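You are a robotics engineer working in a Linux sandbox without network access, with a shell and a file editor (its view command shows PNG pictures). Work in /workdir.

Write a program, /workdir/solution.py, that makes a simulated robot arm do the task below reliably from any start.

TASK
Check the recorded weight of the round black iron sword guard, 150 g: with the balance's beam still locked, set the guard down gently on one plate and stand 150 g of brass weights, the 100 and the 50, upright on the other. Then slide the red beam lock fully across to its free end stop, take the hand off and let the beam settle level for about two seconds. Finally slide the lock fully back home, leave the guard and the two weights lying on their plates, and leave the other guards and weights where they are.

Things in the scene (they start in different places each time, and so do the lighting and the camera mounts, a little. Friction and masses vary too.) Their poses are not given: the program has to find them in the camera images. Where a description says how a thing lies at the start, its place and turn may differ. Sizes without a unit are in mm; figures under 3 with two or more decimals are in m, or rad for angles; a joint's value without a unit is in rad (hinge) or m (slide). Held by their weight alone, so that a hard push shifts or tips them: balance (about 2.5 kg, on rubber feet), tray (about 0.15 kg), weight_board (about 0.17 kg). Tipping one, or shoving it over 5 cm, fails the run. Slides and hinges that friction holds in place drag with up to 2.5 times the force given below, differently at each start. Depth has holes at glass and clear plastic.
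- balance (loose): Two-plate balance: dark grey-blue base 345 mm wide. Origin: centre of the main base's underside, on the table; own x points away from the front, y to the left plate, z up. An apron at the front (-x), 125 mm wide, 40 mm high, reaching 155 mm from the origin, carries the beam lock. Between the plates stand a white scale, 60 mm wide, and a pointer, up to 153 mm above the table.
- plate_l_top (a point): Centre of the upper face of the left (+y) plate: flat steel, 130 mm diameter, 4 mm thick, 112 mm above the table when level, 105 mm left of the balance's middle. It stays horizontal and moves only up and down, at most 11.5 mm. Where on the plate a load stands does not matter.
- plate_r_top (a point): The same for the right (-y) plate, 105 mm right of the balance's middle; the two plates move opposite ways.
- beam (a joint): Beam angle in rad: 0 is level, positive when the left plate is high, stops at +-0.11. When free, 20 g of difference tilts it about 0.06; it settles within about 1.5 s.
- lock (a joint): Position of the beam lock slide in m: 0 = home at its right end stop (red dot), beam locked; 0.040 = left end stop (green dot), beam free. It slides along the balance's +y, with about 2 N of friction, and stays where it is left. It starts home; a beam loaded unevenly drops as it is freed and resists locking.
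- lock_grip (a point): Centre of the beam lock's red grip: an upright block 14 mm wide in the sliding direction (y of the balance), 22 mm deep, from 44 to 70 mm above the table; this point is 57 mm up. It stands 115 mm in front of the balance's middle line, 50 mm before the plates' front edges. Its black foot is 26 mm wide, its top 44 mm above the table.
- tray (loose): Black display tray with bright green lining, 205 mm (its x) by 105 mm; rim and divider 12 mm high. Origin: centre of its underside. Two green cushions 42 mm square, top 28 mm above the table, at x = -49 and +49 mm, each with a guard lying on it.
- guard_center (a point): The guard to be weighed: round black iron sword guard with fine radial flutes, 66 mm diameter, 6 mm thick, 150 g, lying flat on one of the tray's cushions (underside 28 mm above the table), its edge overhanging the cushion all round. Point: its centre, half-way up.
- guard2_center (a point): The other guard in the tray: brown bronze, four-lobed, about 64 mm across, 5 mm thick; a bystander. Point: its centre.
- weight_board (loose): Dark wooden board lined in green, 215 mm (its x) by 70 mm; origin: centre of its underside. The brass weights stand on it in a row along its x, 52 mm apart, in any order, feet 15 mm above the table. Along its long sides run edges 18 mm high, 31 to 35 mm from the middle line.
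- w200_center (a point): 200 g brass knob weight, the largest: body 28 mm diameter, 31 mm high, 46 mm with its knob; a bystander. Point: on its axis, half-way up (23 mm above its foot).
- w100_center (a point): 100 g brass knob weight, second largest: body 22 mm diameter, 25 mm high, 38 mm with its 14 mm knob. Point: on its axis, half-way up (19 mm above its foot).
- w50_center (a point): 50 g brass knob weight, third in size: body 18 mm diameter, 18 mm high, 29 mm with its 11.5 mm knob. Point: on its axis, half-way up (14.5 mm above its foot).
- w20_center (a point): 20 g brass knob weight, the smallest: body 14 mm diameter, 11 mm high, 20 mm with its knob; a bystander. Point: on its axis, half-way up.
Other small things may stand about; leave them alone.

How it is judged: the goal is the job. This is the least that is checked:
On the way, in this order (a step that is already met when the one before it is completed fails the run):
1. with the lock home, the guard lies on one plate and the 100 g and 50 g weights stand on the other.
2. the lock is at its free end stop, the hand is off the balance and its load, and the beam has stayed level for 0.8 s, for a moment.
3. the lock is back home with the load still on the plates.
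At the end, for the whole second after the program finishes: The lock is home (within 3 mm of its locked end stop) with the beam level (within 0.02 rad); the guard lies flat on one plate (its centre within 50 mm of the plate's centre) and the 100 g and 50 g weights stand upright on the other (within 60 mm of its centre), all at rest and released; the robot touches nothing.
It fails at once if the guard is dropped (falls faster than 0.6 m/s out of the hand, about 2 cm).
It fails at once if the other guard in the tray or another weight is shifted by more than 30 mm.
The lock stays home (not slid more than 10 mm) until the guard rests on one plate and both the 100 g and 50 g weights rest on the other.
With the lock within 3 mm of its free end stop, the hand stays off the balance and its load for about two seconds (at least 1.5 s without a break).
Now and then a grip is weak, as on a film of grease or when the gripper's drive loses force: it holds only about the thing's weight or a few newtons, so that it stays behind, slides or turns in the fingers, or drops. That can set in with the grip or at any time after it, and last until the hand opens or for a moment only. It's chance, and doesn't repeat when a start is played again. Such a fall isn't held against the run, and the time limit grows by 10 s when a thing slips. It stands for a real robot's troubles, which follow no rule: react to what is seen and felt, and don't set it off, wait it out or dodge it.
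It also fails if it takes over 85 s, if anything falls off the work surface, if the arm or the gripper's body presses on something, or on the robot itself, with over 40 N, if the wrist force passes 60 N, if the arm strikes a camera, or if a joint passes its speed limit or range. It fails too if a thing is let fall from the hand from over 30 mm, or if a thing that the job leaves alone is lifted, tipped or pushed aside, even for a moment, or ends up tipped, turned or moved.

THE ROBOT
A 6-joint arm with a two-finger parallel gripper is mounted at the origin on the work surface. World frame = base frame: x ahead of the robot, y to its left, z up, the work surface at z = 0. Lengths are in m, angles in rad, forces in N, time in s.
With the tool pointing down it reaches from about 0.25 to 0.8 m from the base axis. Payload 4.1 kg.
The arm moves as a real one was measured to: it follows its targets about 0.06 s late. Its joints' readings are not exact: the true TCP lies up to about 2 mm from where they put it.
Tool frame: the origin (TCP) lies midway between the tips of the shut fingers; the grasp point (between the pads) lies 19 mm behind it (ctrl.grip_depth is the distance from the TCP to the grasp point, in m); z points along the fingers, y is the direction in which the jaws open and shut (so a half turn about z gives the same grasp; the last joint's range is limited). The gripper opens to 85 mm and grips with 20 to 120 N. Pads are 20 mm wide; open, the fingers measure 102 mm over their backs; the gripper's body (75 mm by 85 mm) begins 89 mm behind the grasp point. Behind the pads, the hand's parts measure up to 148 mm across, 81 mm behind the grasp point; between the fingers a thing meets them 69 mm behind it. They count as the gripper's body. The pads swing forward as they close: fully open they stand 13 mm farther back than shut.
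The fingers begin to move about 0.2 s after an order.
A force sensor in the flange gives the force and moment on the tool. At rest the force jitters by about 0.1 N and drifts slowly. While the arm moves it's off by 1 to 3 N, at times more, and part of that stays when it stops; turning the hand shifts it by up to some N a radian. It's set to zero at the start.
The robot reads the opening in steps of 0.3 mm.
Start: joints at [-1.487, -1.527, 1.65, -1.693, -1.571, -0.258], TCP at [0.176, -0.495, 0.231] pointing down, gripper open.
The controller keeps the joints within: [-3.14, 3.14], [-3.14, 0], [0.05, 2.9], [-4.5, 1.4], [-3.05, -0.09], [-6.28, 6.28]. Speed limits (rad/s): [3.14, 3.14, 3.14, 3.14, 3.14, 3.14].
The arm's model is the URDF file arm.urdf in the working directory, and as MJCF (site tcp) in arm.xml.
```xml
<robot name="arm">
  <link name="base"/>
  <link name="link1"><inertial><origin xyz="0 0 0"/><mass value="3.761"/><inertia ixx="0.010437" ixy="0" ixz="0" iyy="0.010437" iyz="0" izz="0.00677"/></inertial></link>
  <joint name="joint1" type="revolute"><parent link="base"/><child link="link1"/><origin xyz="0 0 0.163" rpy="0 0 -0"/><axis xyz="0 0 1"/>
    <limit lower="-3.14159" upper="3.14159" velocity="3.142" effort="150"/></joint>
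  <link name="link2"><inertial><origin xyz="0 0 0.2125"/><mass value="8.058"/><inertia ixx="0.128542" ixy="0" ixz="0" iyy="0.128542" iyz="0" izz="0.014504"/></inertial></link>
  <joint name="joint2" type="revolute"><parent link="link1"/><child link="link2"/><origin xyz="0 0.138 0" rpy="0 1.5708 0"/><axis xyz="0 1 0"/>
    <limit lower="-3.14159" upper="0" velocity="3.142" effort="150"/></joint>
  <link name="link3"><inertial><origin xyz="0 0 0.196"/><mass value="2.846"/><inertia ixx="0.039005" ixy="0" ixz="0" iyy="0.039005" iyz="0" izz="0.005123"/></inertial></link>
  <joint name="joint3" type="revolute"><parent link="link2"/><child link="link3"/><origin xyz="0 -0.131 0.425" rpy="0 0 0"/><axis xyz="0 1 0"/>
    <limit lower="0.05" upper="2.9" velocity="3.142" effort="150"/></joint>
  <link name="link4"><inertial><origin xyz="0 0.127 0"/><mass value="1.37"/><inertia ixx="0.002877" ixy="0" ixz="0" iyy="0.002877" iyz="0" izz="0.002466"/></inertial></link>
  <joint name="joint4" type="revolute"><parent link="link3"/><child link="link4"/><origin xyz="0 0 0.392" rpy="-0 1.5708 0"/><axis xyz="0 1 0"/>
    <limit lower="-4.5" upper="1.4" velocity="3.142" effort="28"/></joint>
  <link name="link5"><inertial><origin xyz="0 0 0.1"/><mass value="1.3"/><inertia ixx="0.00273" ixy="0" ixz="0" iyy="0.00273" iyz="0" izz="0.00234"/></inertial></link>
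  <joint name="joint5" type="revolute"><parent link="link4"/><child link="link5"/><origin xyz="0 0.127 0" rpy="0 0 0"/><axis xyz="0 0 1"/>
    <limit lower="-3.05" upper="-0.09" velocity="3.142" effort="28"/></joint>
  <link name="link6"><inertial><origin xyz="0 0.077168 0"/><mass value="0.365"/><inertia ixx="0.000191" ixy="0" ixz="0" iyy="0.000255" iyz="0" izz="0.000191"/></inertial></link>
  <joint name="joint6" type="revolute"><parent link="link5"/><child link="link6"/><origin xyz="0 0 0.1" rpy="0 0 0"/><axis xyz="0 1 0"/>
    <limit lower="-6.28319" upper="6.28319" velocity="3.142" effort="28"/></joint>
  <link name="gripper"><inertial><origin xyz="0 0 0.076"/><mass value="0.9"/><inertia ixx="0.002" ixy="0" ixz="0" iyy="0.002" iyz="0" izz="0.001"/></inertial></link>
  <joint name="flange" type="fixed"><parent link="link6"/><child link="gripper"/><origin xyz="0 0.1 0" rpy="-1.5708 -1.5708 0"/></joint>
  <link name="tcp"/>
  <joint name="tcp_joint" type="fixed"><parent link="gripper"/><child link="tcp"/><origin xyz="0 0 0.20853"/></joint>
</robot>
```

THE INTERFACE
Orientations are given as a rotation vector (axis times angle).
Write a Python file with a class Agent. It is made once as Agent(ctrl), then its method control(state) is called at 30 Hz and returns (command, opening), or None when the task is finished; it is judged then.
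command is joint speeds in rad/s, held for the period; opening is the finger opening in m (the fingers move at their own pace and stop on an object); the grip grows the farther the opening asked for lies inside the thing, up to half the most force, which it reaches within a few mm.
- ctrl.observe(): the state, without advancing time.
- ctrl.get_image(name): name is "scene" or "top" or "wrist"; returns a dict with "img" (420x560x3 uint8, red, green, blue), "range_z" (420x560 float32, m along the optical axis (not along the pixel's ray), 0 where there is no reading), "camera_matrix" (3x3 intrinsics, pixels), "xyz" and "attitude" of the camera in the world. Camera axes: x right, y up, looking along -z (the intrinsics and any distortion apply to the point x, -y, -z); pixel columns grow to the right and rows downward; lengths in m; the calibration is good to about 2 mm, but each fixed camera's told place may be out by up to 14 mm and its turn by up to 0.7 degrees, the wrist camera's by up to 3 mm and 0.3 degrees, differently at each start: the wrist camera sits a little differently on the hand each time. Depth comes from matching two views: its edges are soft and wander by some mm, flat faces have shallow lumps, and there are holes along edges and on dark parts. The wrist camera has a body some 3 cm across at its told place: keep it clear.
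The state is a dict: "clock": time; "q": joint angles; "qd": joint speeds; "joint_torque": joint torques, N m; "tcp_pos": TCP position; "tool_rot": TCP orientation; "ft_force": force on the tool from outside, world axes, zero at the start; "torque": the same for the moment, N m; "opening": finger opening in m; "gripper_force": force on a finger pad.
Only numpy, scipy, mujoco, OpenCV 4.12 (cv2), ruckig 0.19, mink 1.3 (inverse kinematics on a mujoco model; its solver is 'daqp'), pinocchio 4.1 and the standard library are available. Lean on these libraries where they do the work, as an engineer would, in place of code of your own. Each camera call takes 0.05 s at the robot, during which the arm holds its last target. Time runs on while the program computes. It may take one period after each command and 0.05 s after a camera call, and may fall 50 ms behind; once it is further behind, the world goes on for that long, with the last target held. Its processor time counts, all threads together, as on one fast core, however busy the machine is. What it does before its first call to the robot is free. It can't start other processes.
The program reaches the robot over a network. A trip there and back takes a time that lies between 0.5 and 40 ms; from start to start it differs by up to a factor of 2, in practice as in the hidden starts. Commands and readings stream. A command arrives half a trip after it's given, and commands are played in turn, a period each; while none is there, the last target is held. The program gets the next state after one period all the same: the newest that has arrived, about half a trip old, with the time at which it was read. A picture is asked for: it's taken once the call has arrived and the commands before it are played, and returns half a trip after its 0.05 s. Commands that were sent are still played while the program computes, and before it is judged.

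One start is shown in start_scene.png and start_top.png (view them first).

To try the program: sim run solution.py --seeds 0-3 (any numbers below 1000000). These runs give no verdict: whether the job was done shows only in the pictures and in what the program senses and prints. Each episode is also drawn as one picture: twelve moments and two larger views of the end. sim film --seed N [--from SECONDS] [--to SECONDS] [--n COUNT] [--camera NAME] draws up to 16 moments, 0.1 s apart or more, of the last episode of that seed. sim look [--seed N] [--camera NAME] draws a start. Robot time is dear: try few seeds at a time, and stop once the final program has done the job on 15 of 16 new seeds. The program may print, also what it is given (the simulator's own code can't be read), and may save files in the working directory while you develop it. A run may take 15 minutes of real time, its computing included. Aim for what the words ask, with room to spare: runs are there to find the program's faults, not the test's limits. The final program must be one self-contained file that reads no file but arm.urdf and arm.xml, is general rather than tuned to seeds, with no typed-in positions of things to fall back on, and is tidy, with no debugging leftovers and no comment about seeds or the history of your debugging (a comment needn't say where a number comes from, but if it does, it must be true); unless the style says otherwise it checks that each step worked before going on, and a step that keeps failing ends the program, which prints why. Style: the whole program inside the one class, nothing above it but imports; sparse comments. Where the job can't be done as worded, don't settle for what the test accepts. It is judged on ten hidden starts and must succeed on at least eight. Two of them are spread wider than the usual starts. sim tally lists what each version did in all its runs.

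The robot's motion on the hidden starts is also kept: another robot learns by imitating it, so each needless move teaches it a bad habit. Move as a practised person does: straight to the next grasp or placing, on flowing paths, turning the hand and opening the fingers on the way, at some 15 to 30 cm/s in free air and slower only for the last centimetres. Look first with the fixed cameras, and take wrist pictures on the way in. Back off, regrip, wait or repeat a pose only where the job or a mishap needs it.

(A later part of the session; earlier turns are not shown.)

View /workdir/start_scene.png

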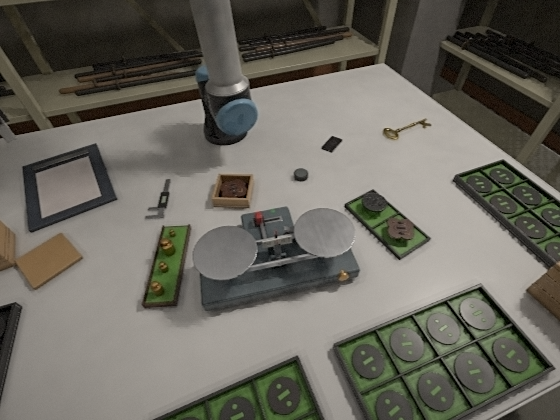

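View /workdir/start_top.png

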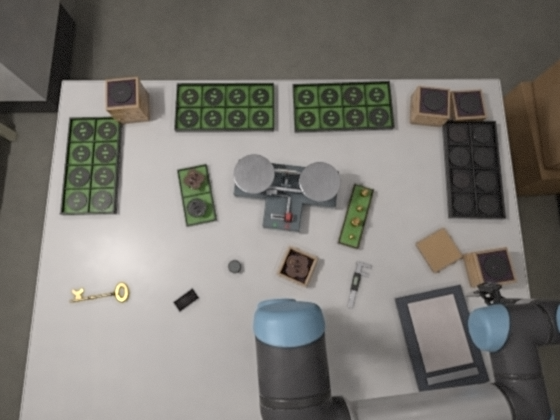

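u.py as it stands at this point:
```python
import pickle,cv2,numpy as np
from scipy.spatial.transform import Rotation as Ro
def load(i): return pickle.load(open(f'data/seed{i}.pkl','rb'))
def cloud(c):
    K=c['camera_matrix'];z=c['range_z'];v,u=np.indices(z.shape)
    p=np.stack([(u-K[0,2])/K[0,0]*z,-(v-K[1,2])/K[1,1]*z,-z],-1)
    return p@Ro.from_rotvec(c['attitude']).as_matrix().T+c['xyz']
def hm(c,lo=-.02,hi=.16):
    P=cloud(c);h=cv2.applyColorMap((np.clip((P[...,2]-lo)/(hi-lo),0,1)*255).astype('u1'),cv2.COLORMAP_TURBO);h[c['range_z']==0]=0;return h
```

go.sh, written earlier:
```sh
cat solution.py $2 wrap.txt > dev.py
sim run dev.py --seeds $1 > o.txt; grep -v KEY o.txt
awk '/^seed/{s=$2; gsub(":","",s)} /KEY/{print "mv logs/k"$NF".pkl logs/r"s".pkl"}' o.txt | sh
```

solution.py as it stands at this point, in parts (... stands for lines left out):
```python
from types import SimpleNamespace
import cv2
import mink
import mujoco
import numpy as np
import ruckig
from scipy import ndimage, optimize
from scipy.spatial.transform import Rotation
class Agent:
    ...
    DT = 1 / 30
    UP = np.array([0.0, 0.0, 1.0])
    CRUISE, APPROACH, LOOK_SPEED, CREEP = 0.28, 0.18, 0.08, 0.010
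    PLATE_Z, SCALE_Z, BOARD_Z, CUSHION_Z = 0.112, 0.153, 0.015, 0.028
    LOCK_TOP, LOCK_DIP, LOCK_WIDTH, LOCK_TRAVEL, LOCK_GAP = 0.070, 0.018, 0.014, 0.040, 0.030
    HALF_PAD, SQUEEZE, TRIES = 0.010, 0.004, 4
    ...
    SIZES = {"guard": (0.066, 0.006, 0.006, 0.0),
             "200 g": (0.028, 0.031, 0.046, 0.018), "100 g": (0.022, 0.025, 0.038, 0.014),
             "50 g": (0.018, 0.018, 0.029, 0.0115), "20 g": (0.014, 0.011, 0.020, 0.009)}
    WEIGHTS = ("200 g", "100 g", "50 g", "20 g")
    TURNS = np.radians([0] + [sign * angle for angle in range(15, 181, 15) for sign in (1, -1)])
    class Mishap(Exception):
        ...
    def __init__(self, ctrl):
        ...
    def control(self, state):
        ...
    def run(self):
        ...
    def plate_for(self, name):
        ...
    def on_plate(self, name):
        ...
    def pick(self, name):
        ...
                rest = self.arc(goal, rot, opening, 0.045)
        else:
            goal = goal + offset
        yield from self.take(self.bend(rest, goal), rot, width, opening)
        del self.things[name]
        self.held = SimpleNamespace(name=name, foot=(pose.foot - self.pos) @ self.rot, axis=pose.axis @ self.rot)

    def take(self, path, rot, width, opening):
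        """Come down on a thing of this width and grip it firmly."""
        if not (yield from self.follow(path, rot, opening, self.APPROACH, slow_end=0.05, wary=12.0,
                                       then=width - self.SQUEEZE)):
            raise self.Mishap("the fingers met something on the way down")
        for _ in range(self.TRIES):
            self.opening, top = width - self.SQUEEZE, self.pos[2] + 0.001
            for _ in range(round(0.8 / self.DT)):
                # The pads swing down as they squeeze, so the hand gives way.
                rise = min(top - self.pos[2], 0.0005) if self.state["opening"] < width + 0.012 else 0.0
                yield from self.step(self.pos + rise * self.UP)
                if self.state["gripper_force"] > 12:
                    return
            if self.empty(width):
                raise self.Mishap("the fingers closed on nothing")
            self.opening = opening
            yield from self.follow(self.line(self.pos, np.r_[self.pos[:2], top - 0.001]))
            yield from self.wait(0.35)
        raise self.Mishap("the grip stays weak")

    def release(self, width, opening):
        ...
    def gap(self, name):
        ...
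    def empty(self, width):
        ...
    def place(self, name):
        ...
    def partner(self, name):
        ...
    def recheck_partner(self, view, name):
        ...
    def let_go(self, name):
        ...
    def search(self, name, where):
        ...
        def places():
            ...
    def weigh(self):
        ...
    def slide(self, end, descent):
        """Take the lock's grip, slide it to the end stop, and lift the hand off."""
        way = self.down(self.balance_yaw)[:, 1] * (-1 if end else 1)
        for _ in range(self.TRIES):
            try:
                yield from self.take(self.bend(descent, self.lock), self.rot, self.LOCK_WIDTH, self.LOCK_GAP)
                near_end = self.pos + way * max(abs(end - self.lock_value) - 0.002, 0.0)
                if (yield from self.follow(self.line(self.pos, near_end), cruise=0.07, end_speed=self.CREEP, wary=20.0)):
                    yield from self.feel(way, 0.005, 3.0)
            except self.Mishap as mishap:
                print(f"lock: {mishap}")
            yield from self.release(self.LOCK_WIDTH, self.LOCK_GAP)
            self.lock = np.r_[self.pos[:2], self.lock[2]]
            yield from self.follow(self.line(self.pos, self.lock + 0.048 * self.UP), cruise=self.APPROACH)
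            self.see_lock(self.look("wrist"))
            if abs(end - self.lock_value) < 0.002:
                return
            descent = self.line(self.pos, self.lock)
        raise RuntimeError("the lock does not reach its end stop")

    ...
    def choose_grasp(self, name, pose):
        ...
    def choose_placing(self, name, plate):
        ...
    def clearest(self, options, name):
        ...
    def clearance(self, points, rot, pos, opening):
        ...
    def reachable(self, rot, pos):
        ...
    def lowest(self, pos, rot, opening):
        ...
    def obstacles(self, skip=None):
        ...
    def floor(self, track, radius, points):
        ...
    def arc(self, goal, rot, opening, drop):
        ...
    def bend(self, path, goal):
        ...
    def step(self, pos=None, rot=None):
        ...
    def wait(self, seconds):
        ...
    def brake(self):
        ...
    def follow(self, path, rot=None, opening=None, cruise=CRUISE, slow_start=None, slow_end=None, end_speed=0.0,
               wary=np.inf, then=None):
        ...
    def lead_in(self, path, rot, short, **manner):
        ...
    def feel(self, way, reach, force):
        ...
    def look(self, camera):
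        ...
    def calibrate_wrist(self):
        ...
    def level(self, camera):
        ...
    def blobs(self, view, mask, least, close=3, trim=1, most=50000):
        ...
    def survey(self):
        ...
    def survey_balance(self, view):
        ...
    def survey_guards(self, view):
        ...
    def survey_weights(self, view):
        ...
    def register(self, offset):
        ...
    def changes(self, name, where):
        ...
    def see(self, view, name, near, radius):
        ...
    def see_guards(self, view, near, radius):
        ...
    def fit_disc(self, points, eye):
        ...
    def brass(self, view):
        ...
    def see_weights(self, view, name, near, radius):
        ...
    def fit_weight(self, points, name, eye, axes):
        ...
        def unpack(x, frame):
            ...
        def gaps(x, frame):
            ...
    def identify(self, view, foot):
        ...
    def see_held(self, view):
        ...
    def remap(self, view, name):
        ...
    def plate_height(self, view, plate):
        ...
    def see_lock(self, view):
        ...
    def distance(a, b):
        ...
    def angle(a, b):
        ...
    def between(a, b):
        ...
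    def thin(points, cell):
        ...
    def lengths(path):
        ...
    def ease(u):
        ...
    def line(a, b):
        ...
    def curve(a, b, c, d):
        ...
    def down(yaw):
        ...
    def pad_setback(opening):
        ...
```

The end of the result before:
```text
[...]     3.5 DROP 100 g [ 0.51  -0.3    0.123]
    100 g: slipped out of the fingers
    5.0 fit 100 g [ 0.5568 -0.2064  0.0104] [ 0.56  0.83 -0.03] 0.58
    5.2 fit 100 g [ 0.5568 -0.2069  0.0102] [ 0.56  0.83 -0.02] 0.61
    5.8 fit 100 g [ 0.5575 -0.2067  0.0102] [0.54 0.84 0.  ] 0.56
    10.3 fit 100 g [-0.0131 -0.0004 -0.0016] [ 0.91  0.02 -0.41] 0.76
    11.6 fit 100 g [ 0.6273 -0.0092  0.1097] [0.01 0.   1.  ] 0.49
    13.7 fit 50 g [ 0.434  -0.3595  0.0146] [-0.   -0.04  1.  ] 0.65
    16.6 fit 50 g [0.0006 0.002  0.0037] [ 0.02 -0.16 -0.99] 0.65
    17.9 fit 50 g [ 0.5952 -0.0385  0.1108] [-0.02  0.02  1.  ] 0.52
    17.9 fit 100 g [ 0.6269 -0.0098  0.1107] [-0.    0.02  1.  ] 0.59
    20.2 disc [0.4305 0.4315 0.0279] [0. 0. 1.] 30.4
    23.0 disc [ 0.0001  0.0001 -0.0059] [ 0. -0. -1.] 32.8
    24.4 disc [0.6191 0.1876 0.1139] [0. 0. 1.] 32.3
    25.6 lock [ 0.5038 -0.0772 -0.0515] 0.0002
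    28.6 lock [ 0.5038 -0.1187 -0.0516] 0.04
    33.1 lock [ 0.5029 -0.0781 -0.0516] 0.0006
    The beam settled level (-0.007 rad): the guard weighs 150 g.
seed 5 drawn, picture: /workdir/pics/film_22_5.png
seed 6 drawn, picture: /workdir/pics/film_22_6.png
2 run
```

```bash
cd /workdir; sim film --seed 5 --from 3.4 --to 13 --n 16; python pl.py 1 17 27; ls pics
```

View /workdir/pics/p.png

```text
picture: /workdir/pics/part_0_5.png
0.00 pick/lead_in/follow | 2.30 pick/take/follow | 3.17 pick/take | 3.41 place/lead_in/follow | 4.78 place/follow | 5.34 place/feel | 5.81 place/release | 6.11 pick/lead_in/follow | 8.42 pick/take/follow | 9.25 pick/take | 9.52 place/lead_in/follow | 11.05 place/follow | 11.62 place/feel | 11.99 place/release | 12.29 pick/lead_in/follow | 13.82 pick/take/follow | 14.67 pick/take | 14.93 place/lead_in/follow | 16.43 place/follow | 17.00 place/feel | 17.60 place/release | 17.90 weigh/lead_in/follow | 19.11 weigh/slide/take/follow | 19.81 weigh/slide/take | 20.04 weigh/slide/follow | 20.81 weigh/slide/feel | 21.31 weigh/slide/release | 21.61 weigh/slide/follow | 22.11 weigh/wait | 23.68 weigh/slide/take/follow | 24.35 weigh/slide/take | 24.58 weigh/slide/follow | 25.32 weigh/slide/feel | 25.82 weigh/slide/release | 26.12 weigh/slide/follow | 26.62  | a.png
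b.png
film_15_0.png
film_19_1.png
film_19_2.png
film_19_3.png
film_19_4.png
film_20_1.png
film_22_5.png
film_22_6.png
m_scene.png
m_top.png
p.png
p1.png
part_0_5.png
w.png
```

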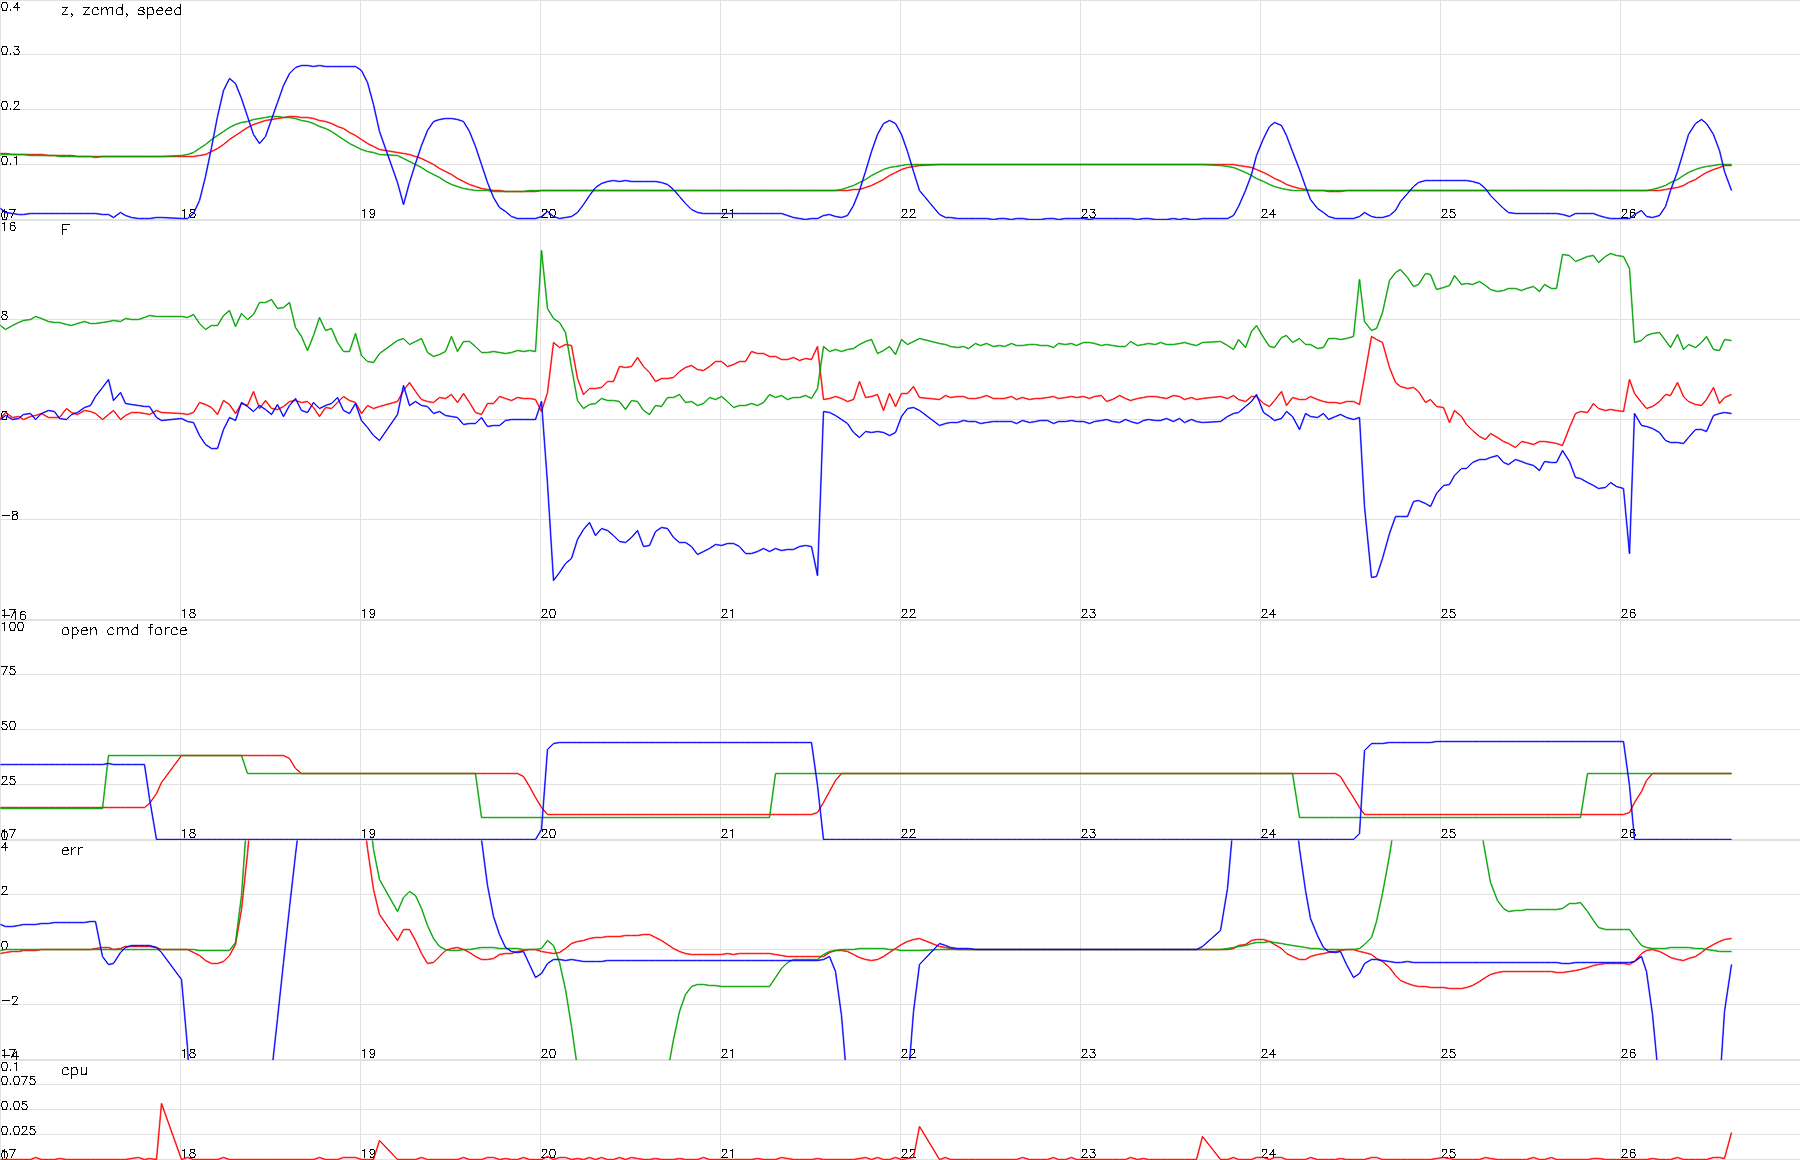

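View /workdir/pics/part_0_5.png

```bash
cd /workdir; cat > e2.py <<'E'
exec(open('ed.py').read())
rep("def take(self, path, rot, width, opening):","def take(self, path, rot, width, opening, give=0.001):")
rep("self.pos[2] + 0.001\n","self.pos[2] + give\n")
rep("top - 0.001]","top - give]")
rep("self.LOCK_WIDTH, self.LOCK_GAP)\n                near","self.LOCK_WIDTH, self.LOCK_GAP, 0.0)\n                near")
open('solution.py','w').write(s)
E
python e2.py; (echo 'PLAN={"guard":(0.15,1.0),"50 g":(0.15,1.2)}'; cat drop.txt) > d1.txt; sh go.sh 7-10 d1.txt | grep -v drawn;  python pl.py 7 >/dev/null
```

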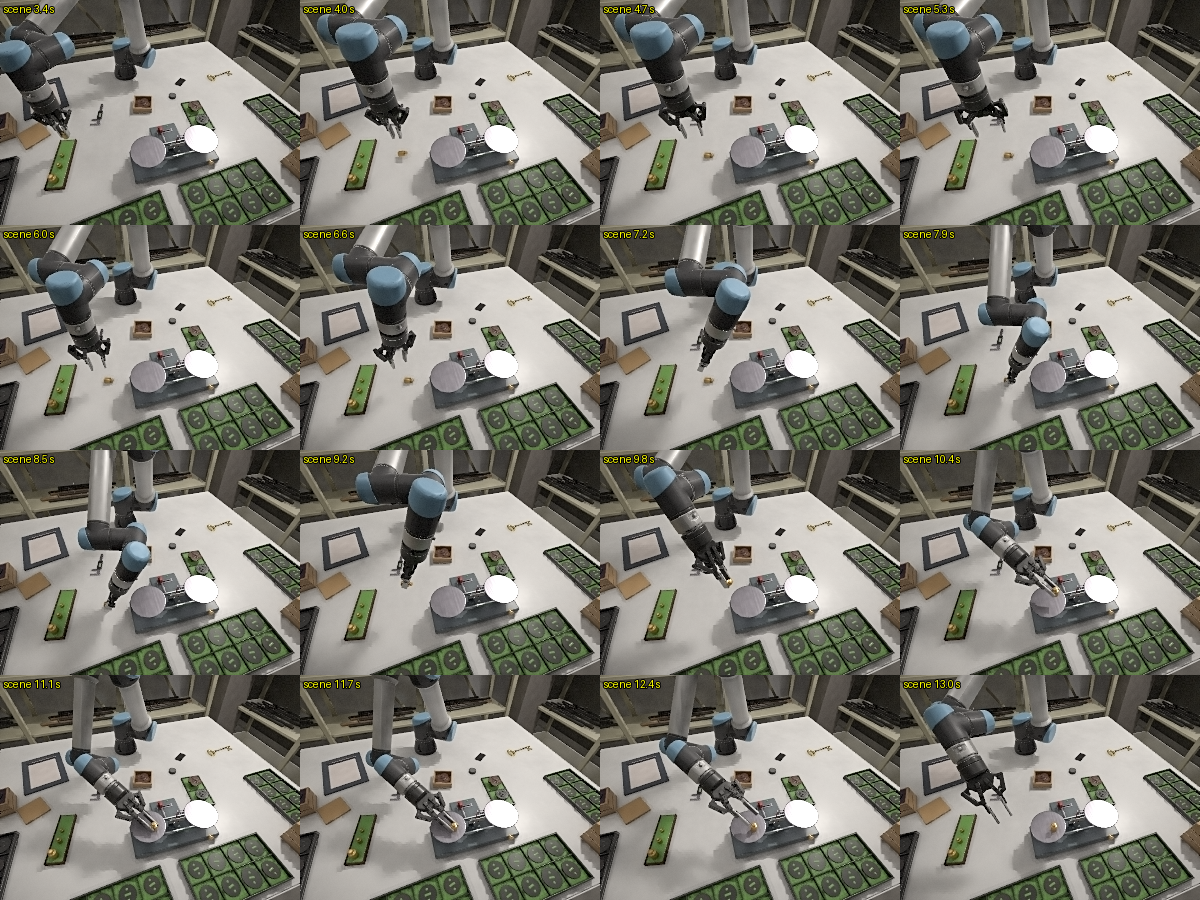

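```text
seed 7: ran (7.86 s)
  peaks (forces smoothed over 0.04 s; joint_speed as a share of its limit): {'wrist_N': 4.87, 'joint_speed': 0.23}
  printed:
    1.9 disc [ 0.5551 -0.3873  0.028 ] [0.   0.01 1.  ] 30.1
    3.8 DROP guard [ 0.593 -0.293  0.145]
    guard: slipped out of the fingers
    5.4 disc [ 0.617  -0.2782  0.0087] [-0.13  0.21  0.97] 30.1
    5.7 disc [ 0.6172 -0.2783  0.0087] [-0.12  0.21  0.97] 30.3
    6.4 disc [ 0.6157 -0.2778  0.0084] [-0.12  0.22  0.97] 30.9
    Stopped: there is no room for the hand at the guard
seed 8: ran (36.37 s)
  peaks (forces smoothed over 0.04 s; joint_speed as a share of its limit): {'wrist_N': 13.89, 'joint_speed': 0.54}
  printed:
    1.4 fit 100 g [ 0.3693 -0.3424  0.0151] [0.01 0.   1.  ] 0.63
    4.5 fit 100 g [0.001  0.0002 0.0041] [-0.01 -0.04 -1.  ] 0.65
    5.9 fit 100 g [ 0.665  -0.072   0.1112] [-0.02  0.02  1.  ] 0.52
    7.8 fit 50 g [ 0.4209 -0.3532  0.015 ] [0.   0.09 1.  ] 0.63
    9.4 DROP 50 g [ 0.433 -0.335  0.096]
    50 g: slipped out of the fingers
    11.1 fit 50 g [ 4.759e-01 -2.754e-01 -2.000e-04] [-0.04  0.06  1.  ] 0.79
    11.4 fit 50 g [ 0.4753 -0.2749 -0.0005] [-0.01  0.04  1.  ] 0.74
    11.9 fit 50 g [ 4.752e-01 -2.747e-01  2.000e-04] [-0.01  0.05  1.  ] 0.66
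    14.6 fit 50 g [0.0006 0.0013 0.0041] [-0.   -0.11 -0.99] 0.58
    15.9 fit 50 g [ 0.6222 -0.0643  0.1111] [-0.02  0.05  1.  ] 0.44
    15.9 fit 100 g [ 0.6648 -0.0715  0.1111] [-0.01  0.01  1.  ] 0.71
    18.2 disc [0.3765 0.3535 0.0281] [0.01 0.01 1.  ] 30.3
    19.9 DROP guard [0.405 0.329 0.108]
    guard: slipped out of the fingers
    21.5 disc [0.4569 0.2781 0.0071] [ 0.01 -0.21  0.98] 30.6
    21.8 disc [0.4572 0.2782 0.0071] [ 0.01 -0.21  0.98] 30.5
    22.3 disc [0.4566 0.2789 0.0072] [ 0.01 -0.2   0.98] 30.6
    24.9 disc [ 0.0005  0.0002 -0.005 ] [-0.   -0.01 -1.  ] 32.5
    26.3 disc [0.6257 0.1425 0.1142] [0.   0.01 1.  ] 31.7
    27.4 lock [ 0.5244  0.0363 -0.0519] 0.0004
    30.5 lock [ 0.5246 -0.0042 -0.0519] 0.0399
    34.9 lock [ 0.5244  0.0356 -0.0519] 0.0007
    The beam settled level (-0.008 rad): the guard weighs 150 g.
seed 9: ran (13.87 s)
  peaks (forces smoothed over 0.04 s; joint_speed as a share of its limit): {'wrist_N': 2.69, 'joint_speed': 0.37}
  printed:
    1.9 fit 100 g [ 0.5316 -0.3801  0.0162] [0.   0.07 1.  ] 0.73
    4.7 fit 100 g [ 0.0006 -0.0004  0.0042] [-0.03 -0.03 -1.  ] 0.74
    6.1 fit 100 g [ 0.6644 -0.0901  0.1119] [-0.02  0.02  1.  ] 0.6
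    8.1 fit 50 g [ 0.429  -0.3662  0.0155] [-0.12  0.    0.99] 0.66
    10.0 DROP 50 g [ 0.483 -0.285  0.142]
    50 g: slipped out of the fingers
    11.6 fit 50 g [ 0.5389 -0.1962  0.0095] [ 0.41  0.91 -0.02] 0.61
    11.8 fit 50 g [ 0.5388 -0.1964  0.0095] [ 0.41  0.91 -0.02] 0.6
    12.4 fit 50 g [ 0.5386 -0.196   0.0095] [0.4  0.92 0.01] 0.58
    Stopped: there is no room for the hand at the 50 g
seed 10: ran (22.89 s)
  peaks (forces smoothed over 0.04 s; joint_speed as a share of its limit): {'wrist_N': 12.62, 'joint_speed': 0.48}
  printed:
    1.7 disc [ 0.4432 -0.2693  0.0263] [ 0.01 -0.    1.  ] 29.8
    3.2 DROP guard [ 0.453 -0.255  0.093]
    guard: slipped out of the fingers
    4.8 disc [ 0.4854 -0.2013  0.0088] [-0.09  0.3   0.95] 30.3
    5.1 disc [ 0.4847 -0.2015  0.0088] [-0.09  0.3   0.95] 30.2
    5.6 disc [ 0.4844 -0.202   0.009 ] [-0.09  0.3   0.95] 31.0
    9.0 disc [-0.0001 -0.0001 -0.0054] [-0.   -0.01 -1.  ] 32.6
    10.2 disc [ 0.6015 -0.0442  0.1089] [0. 0. 1.] 31.7
    12.2 fit 100 g [0.4816 0.3375 0.0134] [0.01 0.01 1.  ] 0.78
    14.8 fit 100 g [ 0.0016 -0.0006  0.0039] [-0.03  0.01 -1.  ] 0.71
    16.1 fit 100 g [0.6472 0.1582 0.1125] [-0.01 -0.01  1.  ] 0.59
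    17.4 fit 50 g [0.534  0.3195 0.0132] [-0.03  0.04  1.  ] 0.71
    19.0 DROP 50 g [0.536 0.314 0.088]
    50 g: slipped out of the fingers
    20.5 fit 50 g [0.5731 0.2628 0.007 ] [ 0.87 -0.49 -0.03] 0.71
    20.8 fit 50 g [0.5725 0.2627 0.0068] [ 0.87 -0.49 -0.  ] 0.71
    21.4 fit 50 g [0.5733 0.2628 0.007 ] [ 0.86 -0.51  0.  ] 0.68
    Stopped: there is no room for the hand at the 50 g
4 run
```

```bash
cd /workdir; cat > lastw.py <<'E'
from u import *
import sys
r=[]
for i in sys.argv[1:]:
    d=pickle.load(open(f'logs/r{i}.pkl','rb'));w=[s for s in d['shots'] if s[0]=='wrist'][-1][2]
    r.append(np.vstack([w['img'][...,::-1],hm(w,-.005,.06),d['shots'][-1][2]['img'][...,::-1]]))
cv2.imwrite('pics/a.png',np.hstack(r))
E
python lastw.py 7 9 10
```

View /workdir/pics/a.png

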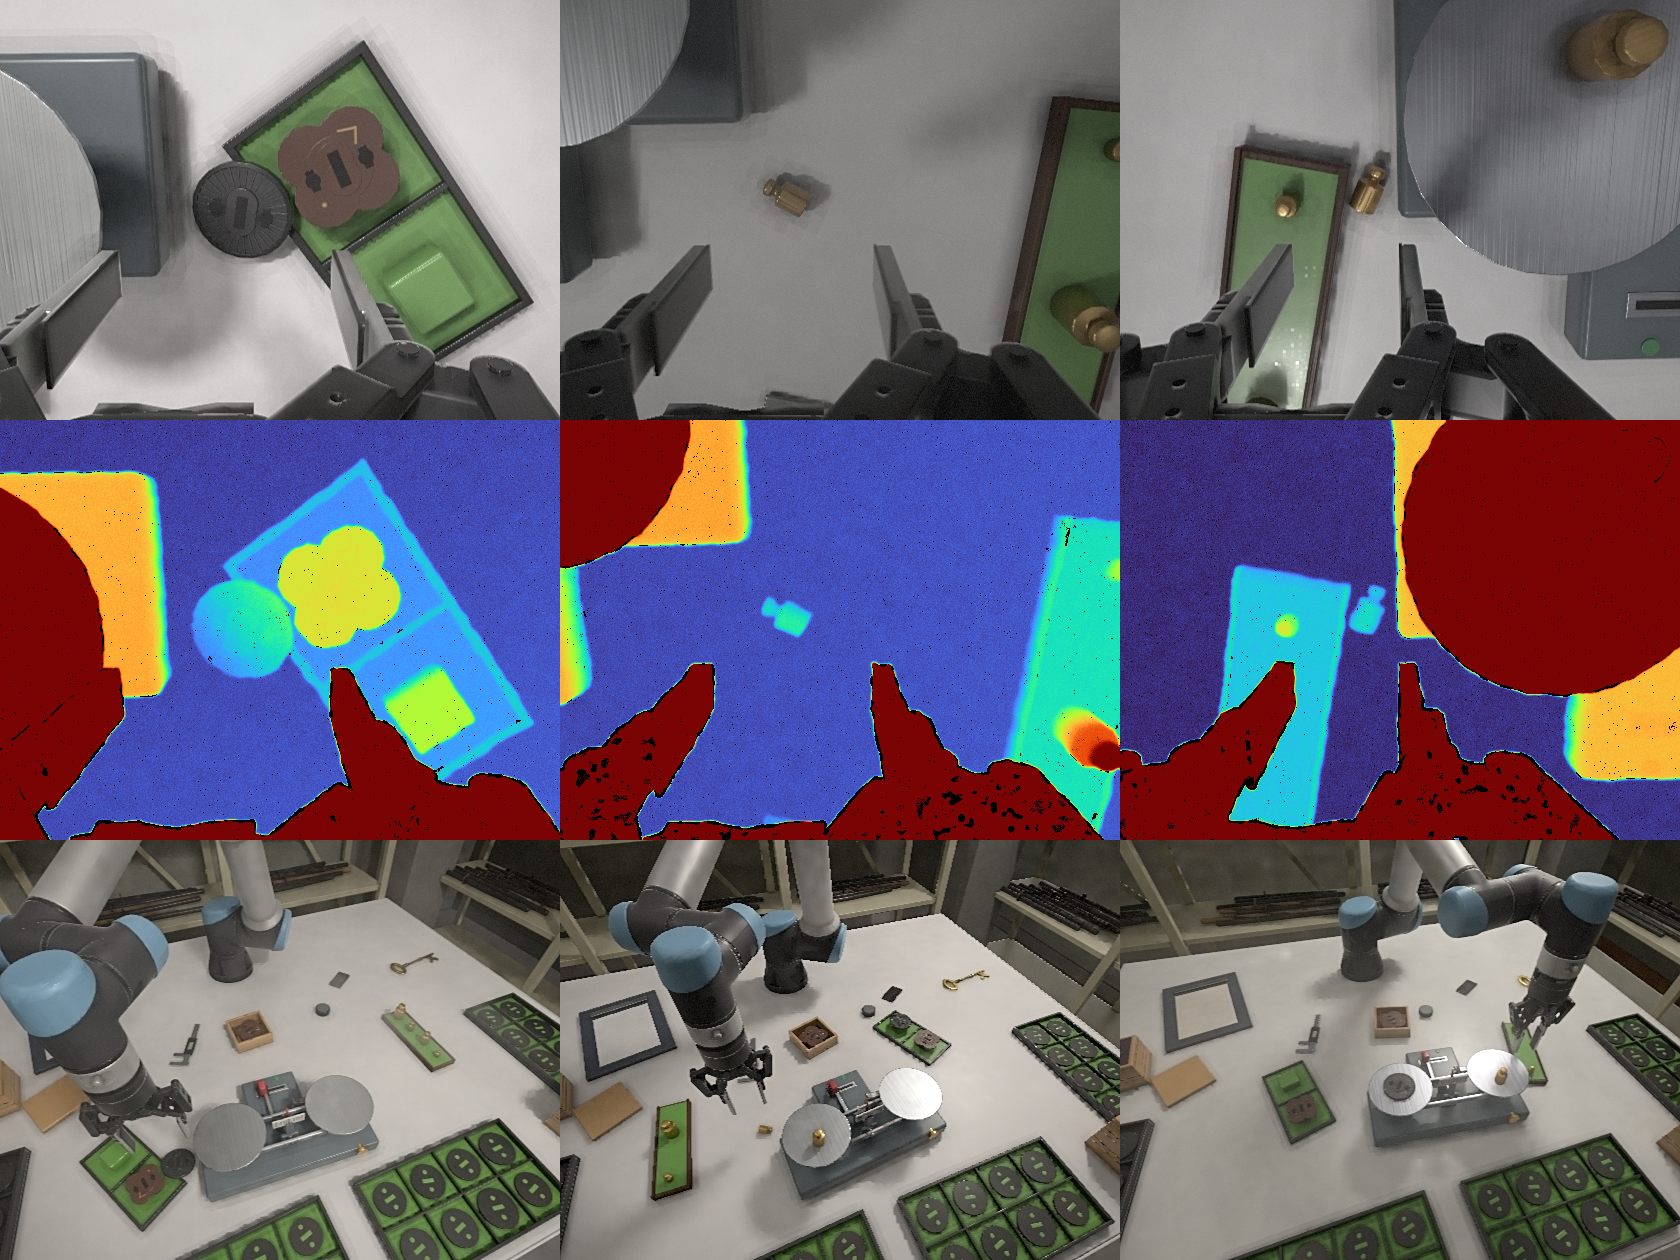

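```bash
cd /workdir; mkdir -p keep; cp logs/r{7,9,10}.pkl keep/; cat > replay.py <<'E'
from u import *
import solution,sys
np.set_printoptions(precision=4,suppress=True,linewidth=150)
def replay(f,A=solution.Agent):
    d=pickle.load(open(f,'rb'));it=iter(d['shots'])
    class C:
        def get_image(s,n): return next(it)[2]
    a=A(C())
    for l in d['log']:
        if a.control(l) is None: break
    return a
class A(solution.Agent):
    def clearest(s,o,name):
        s.o,s.n=o,name;return solution.Agent.clearest(s,o,name)
if __name__=='__main__':
  for i in (7,9,10):
    a=replay(f'keep/r{i}.pkl',A);P=a.obstacles(a.n);P=P[a.distance(P,a.o[0][1])<.35]
    for rot,pos,op in a.o[:13]:
        g=a.clearance(P,rot,pos,op)
        near=P[a.distance(P,pos)<.2]
        lo,hi=0,len(near);Q=near
        while len(Q)>1:
            h=len(Q)//2;Q=Q[:h] if a.clearance(Q[:h],rot,pos,op)<=a.clearance(Q[h:],rot,pos,op) else Q[h:]
        print(i,rot[:,2].round(2),rot[:,1].round(2),a.reachable(rot,pos),round(g,4),Q[0],((Q[0]-pos)@rot))
E
python replay.py
```

```text
guard: slipped out of the fingers
Stopped: there is no room for the hand at the guard
7 [ 0.12 -0.22 -0.97] [-0.09 -0.97  0.21] True -0.0342 [ 0.6103 -0.215   0.11  ] [ 0.0052 -0.0398 -0.1188]
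7 [ 0.12 -0.22 -0.97] [ 0.17 -0.96  0.24] True -0.0287 [ 0.605  -0.2088  0.11  ] [ 0.0113 -0.0438 -0.1208]
7 [ 0.12 -0.22 -0.97] [-0.34 -0.93  0.16] True -0.0385 [ 0.6154 -0.2219  0.11  ] [ 0.0015 -0.0351 -0.1167]
7 [ 0.12 -0.22 -0.97] [ 0.42 -0.87  0.25] True -0.024 [ 0.5897 -0.2041  0.11  ] [ 0.0105 -0.05   -0.1237]
7 [ 0.12 -0.22 -0.97] [-0.57 -0.82  0.11] True -0.0335 [ 0.6242 -0.2204  0.11  ] [-0.0012 -0.0405 -0.1159]
7 [ 0.12 -0.22 -0.97] [ 0.64 -0.73  0.24] True -0.0169 [ 0.5897 -0.2041  0.11  ] [ 0.0231 -0.0456 -0.1237]
7 [ 0.12 -0.22 -0.97] [-0.76 -0.65  0.05] True -0.0316 [ 0.6282 -0.2213  0.11  ] [-0.0084 -0.0412 -0.1153]
7 [ 0.12 -0.22 -0.97] [ 0.81 -0.54  0.22] True -0.0064 [ 0.6498 -0.3043  0.0339] [-0.0051  0.0477 -0.0209]
7 [ 0.12 -0.22 -0.97] [-0.9  -0.44 -0.02] True -0.0255 [ 0.6361 -0.2224  0.11  ] [-0.0145 -0.0443 -0.114 ]
7 [ 0.12 -0.22 -0.97] [ 0.93 -0.31  0.19] True -0.0049 [ 0.6154 -0.2219  0.11  ] [ 0.0351  0.0015 -0.1167]
7 [ 0.12 -0.22 -0.97] [-0.98 -0.2  -0.08] True -0.0231 [ 0.6468 -0.2294  0.11  ] [-0.0169 -0.048  -0.1112]
7 [ 0.12 -0.22 -0.97] [ 0.99 -0.06  0.14] True -0.0112 [ 0.6468 -0.2294  0.11  ] [ 0.0288  0.042  -0.1112]
7 [ 0.12 -0.22 -0.97] [-0.99  0.06 -0.14] True -0.0112 [ 0.6468 -0.2294  0.11  ] [-0.0288 -0.042  -0.1112]
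50 g: slipped out of the fingers
Stopped: there is no room for the hand at the 50 g
9 [-0.28 -0.65 -0.71] [ 0.92 -0.4  -0.  ] True -0.0618 [ 0.594  -0.0558  0.11  ] [ 0.0282 -0.0051 -0.1707]
9 [-0.28 -0.65 -0.71] [-0.92  0.4   0.  ] True -0.0618 [ 0.594  -0.0558  0.11  ] [-0.0282  0.0051 -0.1707]
9 [-0.23 -0.53 -0.82] [ 0.92 -0.4  -0.  ] True -0.0392 [ 0.6026 -0.1327  0.11  ] [ 0.0008  0.0334 -0.1251]
9 [-0.23 -0.53 -0.82] [-0.92  0.4   0.  ] True -0.0392 [ 0.6026 -0.1327  0.11  ] [-0.0008 -0.0334 -0.1251]
9 [-0.33 -0.75 -0.57] [ 0.92 -0.4  -0.  ] True -0.0739 [ 0.6077 -0.0376  0.11  ] [ 0.0125  0.0001 -0.1917]
9 [-0.33 -0.75 -0.57] [-0.92  0.4   0.  ] True -0.0739 [ 0.6077 -0.0376  0.11  ] [-0.0125 -0.0001 -0.1917]
9 [-0.17 -0.39 -0.91] [ 0.92 -0.4  -0.  ] True -0.0298 [ 0.5994 -0.1444  0.11  ] [ 0.0102  0.0351 -0.119 ]
9 [-0.17 -0.39 -0.91] [-0.92  0.4   0.  ] True -0.0298 [ 0.5994 -0.1444  0.11  ] [-0.0102 -0.0351 -0.119 ]
9 [-0.1  -0.24 -0.97] [ 0.92 -0.4  -0.  ] True -0.0104 [ 0.5994 -0.1444  0.11  ] [ 0.0296  0.0351 -0.1168]
9 [-0.1  -0.24 -0.97] [-0.92  0.4   0.  ] True -0.0104 [ 0.5994 -0.1444  0.11  ] [-0.0296 -0.0351 -0.1168]
9 [-0.28 -0.65 -0.71] [ 0.92 -0.4  -0.  ] True -0.0618 [ 0.594  -0.0558  0.11  ] [ 0.0282 -0.0051 -0.1707]
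9 [-0.28 -0.65 -0.71] [-0.92  0.4   0.  ] True -0.0618 [ 0.594  -0.0558  0.11  ] [-0.0282  0.0051 -0.1707]
9 [-0.23 -0.53 -0.82] [ 0.92 -0.4  -0.  ] True -0.0392 [ 0.6026 -0.1327  0.11  ] [ 0.0008  0.0334 -0.1251]
guard: slipped out of the fingers
50 g: slipped out of the fingers
Stopped: there is no room for the hand at the 50 g
10 [-0.61  0.36 -0.71] [-0.51 -0.86  0.  ] False -0.0545 [0.6871 0.1733 0.11  ] [ 0.0212  0.0195 -0.1674]
10 [-0.61  0.36 -0.71] [ 0.51  0.86 -0.  ] False -0.0545 [0.6871 0.1733 0.11  ] [-0.0212 -0.0195 -0.1674]
10 [-0.49  0.29 -0.82] [-0.51 -0.86  0.  ] True -0.0397 [0.6417 0.213  0.11  ] [-0.0003  0.0082 -0.1276]
10 [-0.49  0.29 -0.82] [ 0.51  0.86 -0.  ] True -0.0397 [0.6417 0.213  0.11  ] [ 0.0003 -0.0082 -0.1276]
10 [-0.71  0.42 -0.57] [-0.51 -0.86  0.  ] False -0.0607 [0.6876 0.1801 0.11  ] [-0.0082  0.0133 -0.1665]
10 [-0.71  0.42 -0.57] [ 0.51  0.86 -0.  ] False -0.0607 [0.6876 0.1801 0.11  ] [ 0.0082 -0.0133 -0.1665]
10 [-0.36  0.21 -0.91] [-0.51 -0.86  0.  ] True -0.0398 [0.6117 0.2061 0.11  ] [ 0.0002  0.0294 -0.1173]
10 [-0.36  0.21 -0.91] [ 0.51  0.86 -0.  ] True -0.0398 [0.6117 0.2061 0.11  ] [-0.0002 -0.0294 -0.1173]
10 [-0.22  0.13 -0.97] [-0.51 -0.86  0.  ] True -0.0366 [0.5882 0.213  0.11  ] [-0.0034  0.0353 -0.1108]
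10 [-0.22  0.13 -0.97] [ 0.51  0.86 -0.  ] True -0.0366 [0.5882 0.213  0.11  ] [ 0.0034 -0.0353 -0.1108]
10 [-0.61  0.36 -0.71] [-0.51 -0.86  0.  ] False -0.0545 [0.6871 0.1733 0.11  ] [ 0.0212  0.0195 -0.1674]
10 [-0.61  0.36 -0.71] [ 0.51  0.86 -0.  ] False -0.0545 [0.6871 0.1733 0.11  ] [-0.0212 -0.0195 -0.1674]
10 [-0.49  0.29 -0.82] [-0.51 -0.86  0.  ] True -0.0397 [0.6417 0.213  0.11  ] [-0.0003  0.0082 -0.1276]
```

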